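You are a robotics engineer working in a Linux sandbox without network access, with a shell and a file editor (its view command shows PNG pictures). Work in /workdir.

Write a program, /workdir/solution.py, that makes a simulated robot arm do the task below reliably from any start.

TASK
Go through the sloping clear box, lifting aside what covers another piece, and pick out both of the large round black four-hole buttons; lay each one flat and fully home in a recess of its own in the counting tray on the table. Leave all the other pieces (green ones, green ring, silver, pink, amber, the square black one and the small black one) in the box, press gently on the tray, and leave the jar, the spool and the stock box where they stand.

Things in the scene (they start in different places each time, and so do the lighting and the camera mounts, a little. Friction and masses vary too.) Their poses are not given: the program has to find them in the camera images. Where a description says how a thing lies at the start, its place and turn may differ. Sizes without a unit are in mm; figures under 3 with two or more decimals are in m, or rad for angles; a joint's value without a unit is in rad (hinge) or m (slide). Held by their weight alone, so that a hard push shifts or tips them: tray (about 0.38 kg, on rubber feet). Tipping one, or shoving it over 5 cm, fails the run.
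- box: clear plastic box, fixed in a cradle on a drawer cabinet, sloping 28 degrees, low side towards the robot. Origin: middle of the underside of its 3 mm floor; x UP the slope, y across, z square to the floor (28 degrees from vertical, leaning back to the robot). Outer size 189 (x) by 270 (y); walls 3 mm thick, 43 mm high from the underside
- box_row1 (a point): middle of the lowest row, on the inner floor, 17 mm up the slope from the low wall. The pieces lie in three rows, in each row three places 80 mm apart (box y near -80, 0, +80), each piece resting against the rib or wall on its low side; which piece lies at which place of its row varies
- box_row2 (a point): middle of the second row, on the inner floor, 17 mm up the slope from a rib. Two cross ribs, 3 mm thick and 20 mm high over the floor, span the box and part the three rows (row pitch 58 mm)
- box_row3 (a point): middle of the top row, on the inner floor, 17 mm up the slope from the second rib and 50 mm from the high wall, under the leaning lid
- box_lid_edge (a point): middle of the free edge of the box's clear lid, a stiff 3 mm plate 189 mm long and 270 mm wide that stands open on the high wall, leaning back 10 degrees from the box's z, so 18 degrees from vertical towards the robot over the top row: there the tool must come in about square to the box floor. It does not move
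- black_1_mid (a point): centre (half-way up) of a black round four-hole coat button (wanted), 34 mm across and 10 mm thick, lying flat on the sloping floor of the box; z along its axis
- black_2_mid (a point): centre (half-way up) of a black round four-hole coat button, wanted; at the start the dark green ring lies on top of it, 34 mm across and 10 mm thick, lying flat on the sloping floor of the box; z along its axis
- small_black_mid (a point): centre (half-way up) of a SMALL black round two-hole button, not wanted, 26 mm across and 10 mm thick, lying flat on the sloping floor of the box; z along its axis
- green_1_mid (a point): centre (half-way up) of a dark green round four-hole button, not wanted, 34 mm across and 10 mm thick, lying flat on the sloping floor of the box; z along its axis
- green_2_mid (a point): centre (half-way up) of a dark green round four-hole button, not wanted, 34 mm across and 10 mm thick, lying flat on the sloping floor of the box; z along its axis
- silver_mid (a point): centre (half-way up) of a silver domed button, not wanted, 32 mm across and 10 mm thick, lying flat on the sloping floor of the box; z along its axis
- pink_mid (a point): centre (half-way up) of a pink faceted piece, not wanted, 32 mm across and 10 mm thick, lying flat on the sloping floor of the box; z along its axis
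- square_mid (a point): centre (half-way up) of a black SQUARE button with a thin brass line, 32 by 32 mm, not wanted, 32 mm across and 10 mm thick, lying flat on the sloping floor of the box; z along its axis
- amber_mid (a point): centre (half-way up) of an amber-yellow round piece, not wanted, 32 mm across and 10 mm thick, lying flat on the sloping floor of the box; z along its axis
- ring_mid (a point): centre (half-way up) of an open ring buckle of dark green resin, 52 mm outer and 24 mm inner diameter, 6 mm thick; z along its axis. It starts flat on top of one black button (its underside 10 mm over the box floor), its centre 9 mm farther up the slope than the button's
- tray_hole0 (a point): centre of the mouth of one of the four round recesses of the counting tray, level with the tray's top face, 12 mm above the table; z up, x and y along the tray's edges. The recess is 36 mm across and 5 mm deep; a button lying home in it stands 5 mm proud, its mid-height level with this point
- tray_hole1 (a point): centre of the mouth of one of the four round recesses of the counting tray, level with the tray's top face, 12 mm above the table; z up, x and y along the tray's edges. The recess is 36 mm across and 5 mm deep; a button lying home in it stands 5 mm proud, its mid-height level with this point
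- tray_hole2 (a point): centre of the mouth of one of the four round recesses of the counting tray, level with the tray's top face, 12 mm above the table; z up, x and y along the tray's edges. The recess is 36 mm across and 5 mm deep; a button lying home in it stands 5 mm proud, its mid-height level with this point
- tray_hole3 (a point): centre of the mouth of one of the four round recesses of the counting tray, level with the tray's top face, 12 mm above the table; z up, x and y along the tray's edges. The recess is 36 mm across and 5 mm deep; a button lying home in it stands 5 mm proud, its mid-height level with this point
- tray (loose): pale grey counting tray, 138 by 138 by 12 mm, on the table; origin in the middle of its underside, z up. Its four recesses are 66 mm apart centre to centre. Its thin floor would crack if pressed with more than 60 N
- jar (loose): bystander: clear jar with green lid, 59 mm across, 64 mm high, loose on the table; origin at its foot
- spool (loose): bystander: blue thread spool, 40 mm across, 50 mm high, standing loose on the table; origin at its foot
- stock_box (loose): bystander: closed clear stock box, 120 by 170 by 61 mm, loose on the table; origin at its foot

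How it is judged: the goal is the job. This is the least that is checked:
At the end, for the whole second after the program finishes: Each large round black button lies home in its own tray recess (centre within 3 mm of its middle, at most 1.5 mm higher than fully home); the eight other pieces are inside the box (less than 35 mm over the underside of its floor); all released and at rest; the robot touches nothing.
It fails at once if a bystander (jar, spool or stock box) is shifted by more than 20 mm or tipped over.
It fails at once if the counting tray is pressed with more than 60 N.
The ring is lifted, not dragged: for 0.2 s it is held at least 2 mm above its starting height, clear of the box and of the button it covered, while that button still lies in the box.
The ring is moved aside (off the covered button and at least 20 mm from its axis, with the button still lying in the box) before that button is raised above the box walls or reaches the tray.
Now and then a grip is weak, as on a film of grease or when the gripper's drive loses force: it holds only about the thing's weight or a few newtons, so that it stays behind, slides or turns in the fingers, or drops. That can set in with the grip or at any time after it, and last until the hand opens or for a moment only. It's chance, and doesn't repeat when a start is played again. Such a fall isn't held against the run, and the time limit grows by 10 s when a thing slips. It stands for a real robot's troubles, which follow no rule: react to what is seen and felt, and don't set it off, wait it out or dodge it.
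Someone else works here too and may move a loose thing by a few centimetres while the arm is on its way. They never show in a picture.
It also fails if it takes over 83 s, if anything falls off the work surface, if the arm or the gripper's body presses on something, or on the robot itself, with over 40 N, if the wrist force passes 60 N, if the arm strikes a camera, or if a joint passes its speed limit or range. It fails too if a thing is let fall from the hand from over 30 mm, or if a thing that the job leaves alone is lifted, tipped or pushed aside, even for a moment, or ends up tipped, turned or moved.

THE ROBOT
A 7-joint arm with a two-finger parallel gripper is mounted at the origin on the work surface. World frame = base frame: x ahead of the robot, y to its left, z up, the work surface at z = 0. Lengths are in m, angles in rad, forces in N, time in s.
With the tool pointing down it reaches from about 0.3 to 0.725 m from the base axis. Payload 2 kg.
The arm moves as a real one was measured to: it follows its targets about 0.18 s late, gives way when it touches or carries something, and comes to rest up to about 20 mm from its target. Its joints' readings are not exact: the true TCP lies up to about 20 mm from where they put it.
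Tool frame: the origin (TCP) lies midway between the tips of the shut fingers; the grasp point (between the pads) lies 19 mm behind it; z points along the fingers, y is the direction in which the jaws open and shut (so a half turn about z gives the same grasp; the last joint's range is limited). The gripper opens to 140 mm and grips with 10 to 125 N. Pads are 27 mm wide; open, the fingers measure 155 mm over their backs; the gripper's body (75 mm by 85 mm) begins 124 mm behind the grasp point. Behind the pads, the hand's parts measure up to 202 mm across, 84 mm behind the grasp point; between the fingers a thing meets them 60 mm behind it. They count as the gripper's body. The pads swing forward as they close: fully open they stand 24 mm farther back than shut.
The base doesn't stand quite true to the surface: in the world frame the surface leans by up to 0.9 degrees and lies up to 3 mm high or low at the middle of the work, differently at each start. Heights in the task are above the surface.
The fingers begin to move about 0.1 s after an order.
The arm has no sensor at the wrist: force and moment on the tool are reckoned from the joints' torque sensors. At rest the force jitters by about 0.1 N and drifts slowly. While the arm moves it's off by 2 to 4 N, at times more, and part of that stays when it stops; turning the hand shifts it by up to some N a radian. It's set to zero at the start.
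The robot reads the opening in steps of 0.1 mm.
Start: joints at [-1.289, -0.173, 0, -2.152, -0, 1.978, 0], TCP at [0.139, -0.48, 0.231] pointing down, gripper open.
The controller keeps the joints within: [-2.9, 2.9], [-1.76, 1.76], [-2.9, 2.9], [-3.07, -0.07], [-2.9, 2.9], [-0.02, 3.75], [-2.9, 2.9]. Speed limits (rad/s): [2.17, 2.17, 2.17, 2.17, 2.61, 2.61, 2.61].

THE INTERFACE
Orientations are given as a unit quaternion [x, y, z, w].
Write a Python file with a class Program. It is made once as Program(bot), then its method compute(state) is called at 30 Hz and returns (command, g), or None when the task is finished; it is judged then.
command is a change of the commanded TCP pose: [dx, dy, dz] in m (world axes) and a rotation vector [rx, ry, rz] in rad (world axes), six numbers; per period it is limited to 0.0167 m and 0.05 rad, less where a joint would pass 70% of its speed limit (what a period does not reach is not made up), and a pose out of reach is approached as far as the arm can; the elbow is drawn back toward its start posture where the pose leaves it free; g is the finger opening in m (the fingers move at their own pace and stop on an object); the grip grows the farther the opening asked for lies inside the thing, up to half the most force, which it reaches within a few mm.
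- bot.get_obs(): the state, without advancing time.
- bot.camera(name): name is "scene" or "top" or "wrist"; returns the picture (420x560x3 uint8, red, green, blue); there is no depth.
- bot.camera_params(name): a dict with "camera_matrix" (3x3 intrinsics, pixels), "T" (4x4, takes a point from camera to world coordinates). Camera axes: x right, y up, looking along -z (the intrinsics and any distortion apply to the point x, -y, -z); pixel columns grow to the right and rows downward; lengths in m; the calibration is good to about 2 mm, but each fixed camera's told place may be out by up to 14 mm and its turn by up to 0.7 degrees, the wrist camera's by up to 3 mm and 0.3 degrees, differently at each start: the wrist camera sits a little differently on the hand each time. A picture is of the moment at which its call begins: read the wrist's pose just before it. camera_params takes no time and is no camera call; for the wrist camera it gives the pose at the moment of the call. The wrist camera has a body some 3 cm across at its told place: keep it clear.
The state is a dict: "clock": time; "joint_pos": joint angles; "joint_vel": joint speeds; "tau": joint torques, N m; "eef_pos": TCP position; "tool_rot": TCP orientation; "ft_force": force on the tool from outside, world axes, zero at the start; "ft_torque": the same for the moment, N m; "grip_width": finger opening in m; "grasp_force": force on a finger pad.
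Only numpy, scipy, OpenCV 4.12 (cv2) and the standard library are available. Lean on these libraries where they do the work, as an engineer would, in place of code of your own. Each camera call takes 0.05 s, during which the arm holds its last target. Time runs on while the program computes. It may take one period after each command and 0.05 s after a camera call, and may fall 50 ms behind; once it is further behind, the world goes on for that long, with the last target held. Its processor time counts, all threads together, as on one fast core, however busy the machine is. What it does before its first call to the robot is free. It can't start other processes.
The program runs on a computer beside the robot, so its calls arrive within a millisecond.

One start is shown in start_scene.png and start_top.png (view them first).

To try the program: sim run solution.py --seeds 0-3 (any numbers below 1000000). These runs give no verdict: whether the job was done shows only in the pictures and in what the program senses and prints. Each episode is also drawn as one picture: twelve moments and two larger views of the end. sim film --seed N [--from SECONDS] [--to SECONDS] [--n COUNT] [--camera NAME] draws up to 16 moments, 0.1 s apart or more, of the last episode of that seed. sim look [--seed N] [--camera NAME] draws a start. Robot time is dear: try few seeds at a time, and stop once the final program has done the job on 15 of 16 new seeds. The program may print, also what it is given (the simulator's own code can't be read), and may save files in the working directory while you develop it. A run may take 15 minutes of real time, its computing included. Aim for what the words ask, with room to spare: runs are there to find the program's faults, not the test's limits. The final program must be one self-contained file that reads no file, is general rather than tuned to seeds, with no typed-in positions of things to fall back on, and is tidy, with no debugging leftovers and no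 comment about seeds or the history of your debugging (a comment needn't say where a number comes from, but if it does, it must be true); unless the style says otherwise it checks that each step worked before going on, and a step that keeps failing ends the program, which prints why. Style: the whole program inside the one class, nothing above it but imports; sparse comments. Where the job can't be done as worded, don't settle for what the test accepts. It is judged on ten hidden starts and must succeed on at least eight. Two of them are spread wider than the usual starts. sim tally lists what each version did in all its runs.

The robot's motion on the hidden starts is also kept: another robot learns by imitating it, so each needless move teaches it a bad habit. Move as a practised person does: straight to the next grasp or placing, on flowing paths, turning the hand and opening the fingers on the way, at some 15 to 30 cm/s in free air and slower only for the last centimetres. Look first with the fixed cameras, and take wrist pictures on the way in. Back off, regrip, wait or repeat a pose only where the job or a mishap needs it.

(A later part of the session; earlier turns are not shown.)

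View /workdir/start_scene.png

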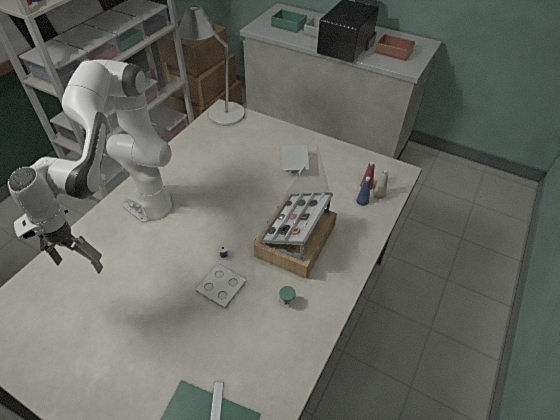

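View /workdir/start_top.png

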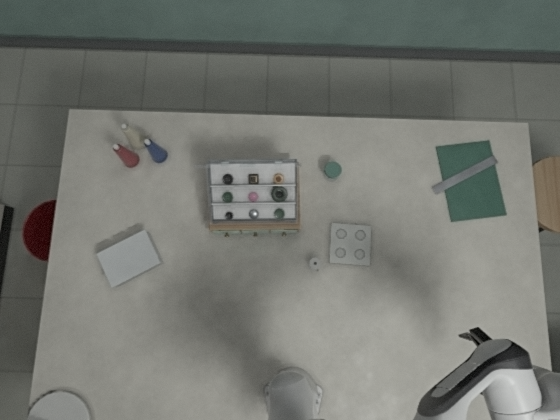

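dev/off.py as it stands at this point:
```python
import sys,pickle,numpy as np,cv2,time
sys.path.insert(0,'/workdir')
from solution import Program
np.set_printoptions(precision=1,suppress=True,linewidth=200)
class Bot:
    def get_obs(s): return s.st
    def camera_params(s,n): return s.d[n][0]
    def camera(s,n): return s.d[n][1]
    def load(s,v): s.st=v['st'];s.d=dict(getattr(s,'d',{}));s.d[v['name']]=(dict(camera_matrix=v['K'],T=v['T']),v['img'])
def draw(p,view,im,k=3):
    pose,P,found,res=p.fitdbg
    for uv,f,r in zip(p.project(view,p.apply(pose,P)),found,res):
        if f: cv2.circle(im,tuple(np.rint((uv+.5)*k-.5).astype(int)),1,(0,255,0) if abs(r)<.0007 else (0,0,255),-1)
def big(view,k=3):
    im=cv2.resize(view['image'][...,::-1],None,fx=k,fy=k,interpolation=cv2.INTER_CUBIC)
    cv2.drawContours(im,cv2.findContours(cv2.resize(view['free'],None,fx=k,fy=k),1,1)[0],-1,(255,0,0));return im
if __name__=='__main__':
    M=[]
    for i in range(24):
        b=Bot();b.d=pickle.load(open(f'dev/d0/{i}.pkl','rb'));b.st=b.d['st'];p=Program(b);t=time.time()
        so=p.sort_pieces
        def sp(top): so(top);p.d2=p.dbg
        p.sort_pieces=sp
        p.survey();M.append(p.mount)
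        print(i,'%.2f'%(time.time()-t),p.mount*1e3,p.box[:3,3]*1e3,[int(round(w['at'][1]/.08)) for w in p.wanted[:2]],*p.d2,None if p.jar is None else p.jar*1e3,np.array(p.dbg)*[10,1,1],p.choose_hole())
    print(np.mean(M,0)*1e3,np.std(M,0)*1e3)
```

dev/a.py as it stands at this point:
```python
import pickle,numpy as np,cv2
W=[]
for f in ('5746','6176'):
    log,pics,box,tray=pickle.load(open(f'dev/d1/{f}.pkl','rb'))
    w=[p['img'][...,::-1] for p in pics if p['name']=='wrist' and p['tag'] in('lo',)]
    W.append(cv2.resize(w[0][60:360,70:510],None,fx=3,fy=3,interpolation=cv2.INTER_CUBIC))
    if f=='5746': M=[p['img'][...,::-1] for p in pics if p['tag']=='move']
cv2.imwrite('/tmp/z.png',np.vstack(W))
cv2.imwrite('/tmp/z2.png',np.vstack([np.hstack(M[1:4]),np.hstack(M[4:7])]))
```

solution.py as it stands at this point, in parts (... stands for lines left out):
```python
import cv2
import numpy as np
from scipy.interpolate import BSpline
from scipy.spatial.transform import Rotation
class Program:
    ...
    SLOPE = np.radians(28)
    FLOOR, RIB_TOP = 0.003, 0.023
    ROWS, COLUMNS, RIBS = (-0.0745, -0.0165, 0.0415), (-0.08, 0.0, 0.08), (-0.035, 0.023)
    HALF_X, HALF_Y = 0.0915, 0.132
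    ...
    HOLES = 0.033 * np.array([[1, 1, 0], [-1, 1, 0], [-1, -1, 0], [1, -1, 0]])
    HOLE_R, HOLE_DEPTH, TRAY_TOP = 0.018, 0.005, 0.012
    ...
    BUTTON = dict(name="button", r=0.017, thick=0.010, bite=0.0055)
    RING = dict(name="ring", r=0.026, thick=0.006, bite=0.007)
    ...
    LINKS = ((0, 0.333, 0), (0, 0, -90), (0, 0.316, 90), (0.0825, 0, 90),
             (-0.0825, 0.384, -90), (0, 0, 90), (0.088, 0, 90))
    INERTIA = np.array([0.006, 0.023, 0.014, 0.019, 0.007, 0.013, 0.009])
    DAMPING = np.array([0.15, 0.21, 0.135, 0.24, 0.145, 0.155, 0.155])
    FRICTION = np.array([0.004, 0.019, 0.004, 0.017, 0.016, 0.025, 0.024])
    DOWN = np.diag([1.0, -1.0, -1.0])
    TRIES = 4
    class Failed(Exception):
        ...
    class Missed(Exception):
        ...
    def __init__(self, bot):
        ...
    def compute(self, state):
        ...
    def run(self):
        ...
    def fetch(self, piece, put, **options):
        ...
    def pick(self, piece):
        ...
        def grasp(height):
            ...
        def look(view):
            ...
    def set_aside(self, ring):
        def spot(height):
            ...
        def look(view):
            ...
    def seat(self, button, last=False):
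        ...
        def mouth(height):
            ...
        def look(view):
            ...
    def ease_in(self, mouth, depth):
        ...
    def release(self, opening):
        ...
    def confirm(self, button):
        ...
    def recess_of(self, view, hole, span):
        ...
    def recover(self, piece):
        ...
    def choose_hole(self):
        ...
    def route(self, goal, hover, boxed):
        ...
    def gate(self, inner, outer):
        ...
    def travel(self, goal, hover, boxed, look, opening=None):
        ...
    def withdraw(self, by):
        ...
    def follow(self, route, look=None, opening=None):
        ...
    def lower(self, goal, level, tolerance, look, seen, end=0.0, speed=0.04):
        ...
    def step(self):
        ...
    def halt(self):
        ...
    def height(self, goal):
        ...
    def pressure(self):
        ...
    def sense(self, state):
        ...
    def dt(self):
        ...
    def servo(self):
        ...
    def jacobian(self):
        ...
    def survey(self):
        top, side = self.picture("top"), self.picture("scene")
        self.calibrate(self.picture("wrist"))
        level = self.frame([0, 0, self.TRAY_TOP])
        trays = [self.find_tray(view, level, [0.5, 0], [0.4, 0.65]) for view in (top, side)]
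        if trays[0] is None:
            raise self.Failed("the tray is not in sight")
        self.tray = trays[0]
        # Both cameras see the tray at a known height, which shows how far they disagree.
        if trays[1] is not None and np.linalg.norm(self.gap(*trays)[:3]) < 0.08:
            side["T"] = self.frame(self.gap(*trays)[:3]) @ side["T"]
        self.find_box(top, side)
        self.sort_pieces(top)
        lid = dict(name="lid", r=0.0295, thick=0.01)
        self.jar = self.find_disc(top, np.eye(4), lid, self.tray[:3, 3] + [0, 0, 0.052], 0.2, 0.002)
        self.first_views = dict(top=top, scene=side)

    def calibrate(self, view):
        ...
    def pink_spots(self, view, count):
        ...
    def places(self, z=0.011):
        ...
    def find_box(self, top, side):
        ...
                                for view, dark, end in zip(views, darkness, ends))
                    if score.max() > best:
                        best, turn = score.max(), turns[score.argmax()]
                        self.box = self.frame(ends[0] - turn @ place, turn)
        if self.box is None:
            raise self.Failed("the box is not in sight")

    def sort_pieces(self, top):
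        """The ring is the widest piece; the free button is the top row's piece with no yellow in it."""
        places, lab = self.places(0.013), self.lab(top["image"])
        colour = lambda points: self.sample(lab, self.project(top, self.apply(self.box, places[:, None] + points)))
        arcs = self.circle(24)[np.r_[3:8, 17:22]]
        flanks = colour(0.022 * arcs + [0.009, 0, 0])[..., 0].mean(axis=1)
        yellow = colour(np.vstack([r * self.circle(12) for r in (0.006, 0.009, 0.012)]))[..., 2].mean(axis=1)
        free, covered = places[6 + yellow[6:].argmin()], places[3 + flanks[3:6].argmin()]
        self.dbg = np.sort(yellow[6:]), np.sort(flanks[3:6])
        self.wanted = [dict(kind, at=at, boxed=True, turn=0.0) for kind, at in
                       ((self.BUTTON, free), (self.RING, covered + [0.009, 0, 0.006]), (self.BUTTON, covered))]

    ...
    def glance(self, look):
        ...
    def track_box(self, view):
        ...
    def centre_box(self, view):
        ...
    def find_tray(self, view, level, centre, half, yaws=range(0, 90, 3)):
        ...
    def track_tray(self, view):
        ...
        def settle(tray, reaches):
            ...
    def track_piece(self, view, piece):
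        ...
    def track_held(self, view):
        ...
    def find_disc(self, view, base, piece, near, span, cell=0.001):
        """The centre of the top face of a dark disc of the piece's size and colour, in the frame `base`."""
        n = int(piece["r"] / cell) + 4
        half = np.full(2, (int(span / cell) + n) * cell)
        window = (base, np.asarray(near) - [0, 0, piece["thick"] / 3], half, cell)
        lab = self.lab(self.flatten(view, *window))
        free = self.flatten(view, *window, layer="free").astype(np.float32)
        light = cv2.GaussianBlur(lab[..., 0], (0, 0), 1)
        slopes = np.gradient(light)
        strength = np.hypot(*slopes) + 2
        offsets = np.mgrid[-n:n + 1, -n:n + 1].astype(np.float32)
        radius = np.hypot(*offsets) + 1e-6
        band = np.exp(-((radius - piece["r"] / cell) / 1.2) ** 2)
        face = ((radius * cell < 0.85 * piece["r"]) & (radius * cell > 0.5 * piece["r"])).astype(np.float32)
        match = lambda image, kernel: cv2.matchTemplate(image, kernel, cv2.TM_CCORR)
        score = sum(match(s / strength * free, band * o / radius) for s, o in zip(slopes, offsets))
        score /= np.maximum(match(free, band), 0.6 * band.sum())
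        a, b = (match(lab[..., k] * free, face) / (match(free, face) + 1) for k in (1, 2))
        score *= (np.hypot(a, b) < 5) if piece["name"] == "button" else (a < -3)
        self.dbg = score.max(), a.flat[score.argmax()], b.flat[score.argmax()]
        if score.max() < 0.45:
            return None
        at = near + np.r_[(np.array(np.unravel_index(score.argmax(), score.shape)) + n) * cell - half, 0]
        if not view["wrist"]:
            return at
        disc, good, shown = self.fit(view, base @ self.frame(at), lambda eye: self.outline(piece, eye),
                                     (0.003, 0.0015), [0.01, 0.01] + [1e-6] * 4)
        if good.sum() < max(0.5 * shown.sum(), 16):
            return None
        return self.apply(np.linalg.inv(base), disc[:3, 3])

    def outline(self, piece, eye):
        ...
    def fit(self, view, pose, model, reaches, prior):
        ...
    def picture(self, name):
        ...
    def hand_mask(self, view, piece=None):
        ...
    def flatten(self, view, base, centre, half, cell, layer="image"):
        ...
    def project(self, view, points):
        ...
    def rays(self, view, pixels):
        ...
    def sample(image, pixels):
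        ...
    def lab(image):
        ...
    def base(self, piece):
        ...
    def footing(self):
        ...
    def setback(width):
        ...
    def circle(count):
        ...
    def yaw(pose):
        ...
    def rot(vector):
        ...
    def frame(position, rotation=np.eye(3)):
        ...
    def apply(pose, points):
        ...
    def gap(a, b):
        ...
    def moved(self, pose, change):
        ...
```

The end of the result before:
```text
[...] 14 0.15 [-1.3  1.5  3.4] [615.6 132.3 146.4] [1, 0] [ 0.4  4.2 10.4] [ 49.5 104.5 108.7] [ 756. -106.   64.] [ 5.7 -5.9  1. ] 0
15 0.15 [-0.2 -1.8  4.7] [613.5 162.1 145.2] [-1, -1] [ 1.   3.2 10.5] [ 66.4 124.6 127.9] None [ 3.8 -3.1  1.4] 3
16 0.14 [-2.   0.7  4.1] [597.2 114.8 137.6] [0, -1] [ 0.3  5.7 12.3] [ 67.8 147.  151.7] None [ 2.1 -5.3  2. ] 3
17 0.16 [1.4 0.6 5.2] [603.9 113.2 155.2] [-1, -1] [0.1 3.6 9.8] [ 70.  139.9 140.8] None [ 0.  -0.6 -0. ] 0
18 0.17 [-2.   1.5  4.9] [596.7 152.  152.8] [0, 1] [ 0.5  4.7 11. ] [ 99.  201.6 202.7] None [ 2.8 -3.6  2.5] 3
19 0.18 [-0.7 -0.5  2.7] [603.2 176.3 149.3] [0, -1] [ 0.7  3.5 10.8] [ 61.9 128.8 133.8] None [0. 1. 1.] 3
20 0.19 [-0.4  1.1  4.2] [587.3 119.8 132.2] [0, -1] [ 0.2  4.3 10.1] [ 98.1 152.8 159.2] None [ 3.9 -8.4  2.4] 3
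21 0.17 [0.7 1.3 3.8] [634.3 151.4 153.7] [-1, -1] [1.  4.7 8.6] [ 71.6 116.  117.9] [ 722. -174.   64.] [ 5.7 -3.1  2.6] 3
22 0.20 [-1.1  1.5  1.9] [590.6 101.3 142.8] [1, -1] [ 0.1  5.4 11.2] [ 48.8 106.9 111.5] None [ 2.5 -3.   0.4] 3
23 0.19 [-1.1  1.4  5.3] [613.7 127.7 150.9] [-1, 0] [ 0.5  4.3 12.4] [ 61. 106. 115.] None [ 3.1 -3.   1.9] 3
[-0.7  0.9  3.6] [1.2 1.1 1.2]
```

```bash
cd /workdir; python3 - <<'E'
s=open('/workdir/solution.py').read()
a=s.index('        lid = dict(name="lid"');b=s.index('        self.first_views')
s=s[:a]+'        self.jar = self.find_jar(top)\n'+s[b:]
s=s.replace('''    def sort_pieces(''','''    def find_jar(self, top):
        half, cell = 0.25, 0.002
        centre = self.tray[:3, 3] + [0, 0, 0.052]
        green = cv2.blur(self.lab(self.flatten(top, np.eye(4), centre, [half, half], cell))[..., 1], (3, 3))
        _, _, stats, centres = cv2.connectedComponentsWithStats(np.uint8(green < np.median(green) - 6))
        misfit = np.abs(stats[:, 2:4] * cell - 0.059).max(axis=1)
        if misfit.min() < 0.014:
            return centre + np.r_[centres[misfit.argmin(), ::-1] * cell - half, 0]

    def sort_pieces(''')
s=s.replace('''(np.hypot(a, b) < 5) if piece["name"] == "button" else (a < -3)''','''(np.hypot(a, b) < 5) if piece["name"] == "button" else (a < -2)''')
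open('/workdir/solution.py','w').write(s)
E
python3 dev/off.py | grep -c None
cat > dev/a.py <<'E'
from off import *
from scipy.spatial.transform import Rotation as R
W=[];F=[]
for f in ('5746','6176'):
    log,pics,box,tray=pickle.load(open(f'dev/d1/{f}.pkl','rb'))
    b=Bot();p=Program(b)
    for v in pics[:3]: b.load(v)
    p.survey();print('mount',p.mount*1e3,'box',p.box[:3,3]*1e3,p.tray[:3,3]*1e3);m=p.mount.copy()
    for i,v in enumerate(pics[2:]):
        if v['name']!='wrist': continue
        b.load(v);view=p.picture('wrist');t=time.time()
        if v['tag'] in('','t1','t2','hi'):
            p.mount=np.zeros(3);vv=p.picture('wrist')
            try: p.calibrate(vv)
            except Exception as e: print(e)
            print('   cal',v['st']['grip_width'],p.mount*1e3);p.mount=m
            im=big(vv,5);draw(p,vv,im,5)
            if v['tag'] in('','t1'): F.append(im[1050:1500,650:2200])
        t=time.time()
        if v['st']['clock']<15 and i:
            ok=p.track_box(view);im=big(view);draw(p,view,im)
            out=[]
            if ok:
              for w in p.wanted[:2]:
                p.dbg=None;at=p.find_disc(view,p.box,w,w['at'],.035);out+=[None if at is None else at*1e3,np.array(p.dbg)*[10,1,1]]
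                if at is not None: draw(p,view,im)
            print(v['tag'],ok,p.box[:3,3]*1e3,R.from_matrix(p.box[:3,:3]).as_euler('ZYX',degrees=True),*out,'%.3f'%(time.time()-t))
            if v['tag']=='lo2': W.append(im[250:1150,500:1680])
        elif i:
            ok=p.track_tray(view);im=big(view);draw(p,view,im)
            print(v['tag'],ok,p.tray[:3,3]*1e3,R.from_matrix(p.tray[:3,:3]).as_euler('ZYX',degrees=True),'%.3f'%(time.time()-t))
            if v['tag']=='t2': W.append(im[200:1100,600:1400])
cv2.imwrite('/tmp/z.png',np.vstack([np.hstack(W[:2]),np.hstack(W[2:])]));cv2.imwrite('/tmp/z2.png',np.vstack(F))
E
python3 dev/a.py
```

View /tmp/z.png

View /tmp/z2.png

```text
13
mount [-0.1  0.8  4.2] box [577.1  98.8 143.3] [ 538. -394.   12.]
   cal 0.139932 [-0.1  0.8  4.2]
move False [577.1  98.8 143.3] [ 13.7 -28.    0. ] 0.022
move False [577.1  98.8 143.3] [ 13.7 -28.    0. ] 0.026
move True [583.2  99.7 151.8] [ 14.7 -29.6  -0.6] None [5.1 0.4 1.8] [-7.   1.4 19. ] [ 6.4 -6.   5.6] 0.034
move True [583.2 101.2 153.7] [ 14.6 -29.9  -0.7] None [3.7 1.  2. ] [-7.2  1.5 19. ] [ 5.8 -5.9  5.3] 0.032
   cal 0.053958 [-0.1  0.9  4.5]
hi True [583.6 101.8 154.1] [ 14.5 -30.1  -0.7] None [3.3 0.6 2. ] [-7.4  1.4 19. ] [ 5.1 -5.8  5.3] 0.035
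lo True [583.4 103.4 153.6] [ 14.6 -30.1  -0.7] None [3.8 0.4 1.6] [-7.4  1.5 19. ] [ 4.7 -6.   5.2] 0.027
lo2 True [583.6 102.8 152.1] [ 14.6 -30.1  -0.6] None [5.8 0.4 1.6] [-6.7  1.2 19. ] [ 7.2 -6.2  5.7] 0.026
move True [ 526.6 -372.3   16. ] [71.5 -0.  -0.2] 0.019
move True [ 526.  -373.9   15.4] [71.6  0.  -0.4] 0.016
move True [ 525.5 -376.    14.2] [71.7  0.  -0.5] 0.012
move True [ 525.  -377.1   13.1] [71.7  0.  -0.5] 0.014
the wrist camera does not show the fingertips
   cal 0.033948 [0. 0. 0.]
t1 True [ 525.  -377.2   12.2] [71.8  0.1 -0.5] 0.014
the wrist camera does not show the fingertips
   cal 0.033948 [0. 0. 0.]
t2 True [ 525.2 -375.6   11.8] [72.   0.2 -0.6] 0.022
shut True [ 525.3 -375.5   10.6] [72.   0.2 -0.6] 0.021
mount [0.5 1.  0.9] box [617.4 130.  154.7] [ 564. -248.   12.]
   cal 0.139932 [0.5 1.  0.9]
move False [617.4 130.  154.7] [  1.7 -28.    0. ] 0.017
move True [637.5 118.6 156.4] [  2.3 -27.9   0.5] None [3.2 0.3 1.7] [-8.1 80.1 19. ] [ 7.  -5.8  4.9] 0.025
move True [639.1 123.5 157.9] [  2. -29.   0.] [ 41.2 -78.6  13. ] [7.  0.8 1.2] [-8.1 79.9 19. ] [ 6.2 -4.2  3.8] 0.023
move True [639.6 124.9 158.9] [  1.9 -29.   -0.1] None [1.7 0.9 2. ] [-6.6 81.2 19. ] [ 6.1 -3.9  3.7] 0.020
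   cal 0.053958 [0.6 0.9 1.3]
hi True [640.  125.2 158.7] [  1.8 -29.   -0.1] None [2.6 0.9 2. ] [-6.8 81.6 19. ] [ 6.8 -3.5  3.5] 0.030
lo True [639.1 126.4 157.8] [  1.8 -29.1  -0.3] None [2.8 0.9 2. ] [-7. 81. 19.] [ 5.9 -4.6  4.2] 0.028
lo2 True [638.9 126.4 157.6] [  1.9 -29.   -0.2] None [6.8 0.7 1.3] [-8.1 79.5 19. ] [ 6.5 -5.4  4.8] 0.023
move True [ 583.5 -260.5   24.8] [72.9  0.1 -0.1] 0.025
move True [ 582.9 -262.2   24.2] [72.8  0.2 -0.1] 0.018
move True [ 582.2 -264.3   23.6] [72.8  0.2 -0.1] 0.018
move True [ 581.9 -265.7   22.2] [72.7  0.3 -0.1] 0.020
   cal 0.033948 [0.4 1.  1.2]
t1 True [ 581.8 -266.    21.9] [72.6  0.3 -0. ] 0.019
   cal 0.033948 [0.3 1.  1.2]
t2 False [ 581.8 -266.    21.9] [72.6  0.3 -0. ] 0.019
shut True [ 581.7 -264.4   19.7] [73.   0.3 -0. ] 0.027
```

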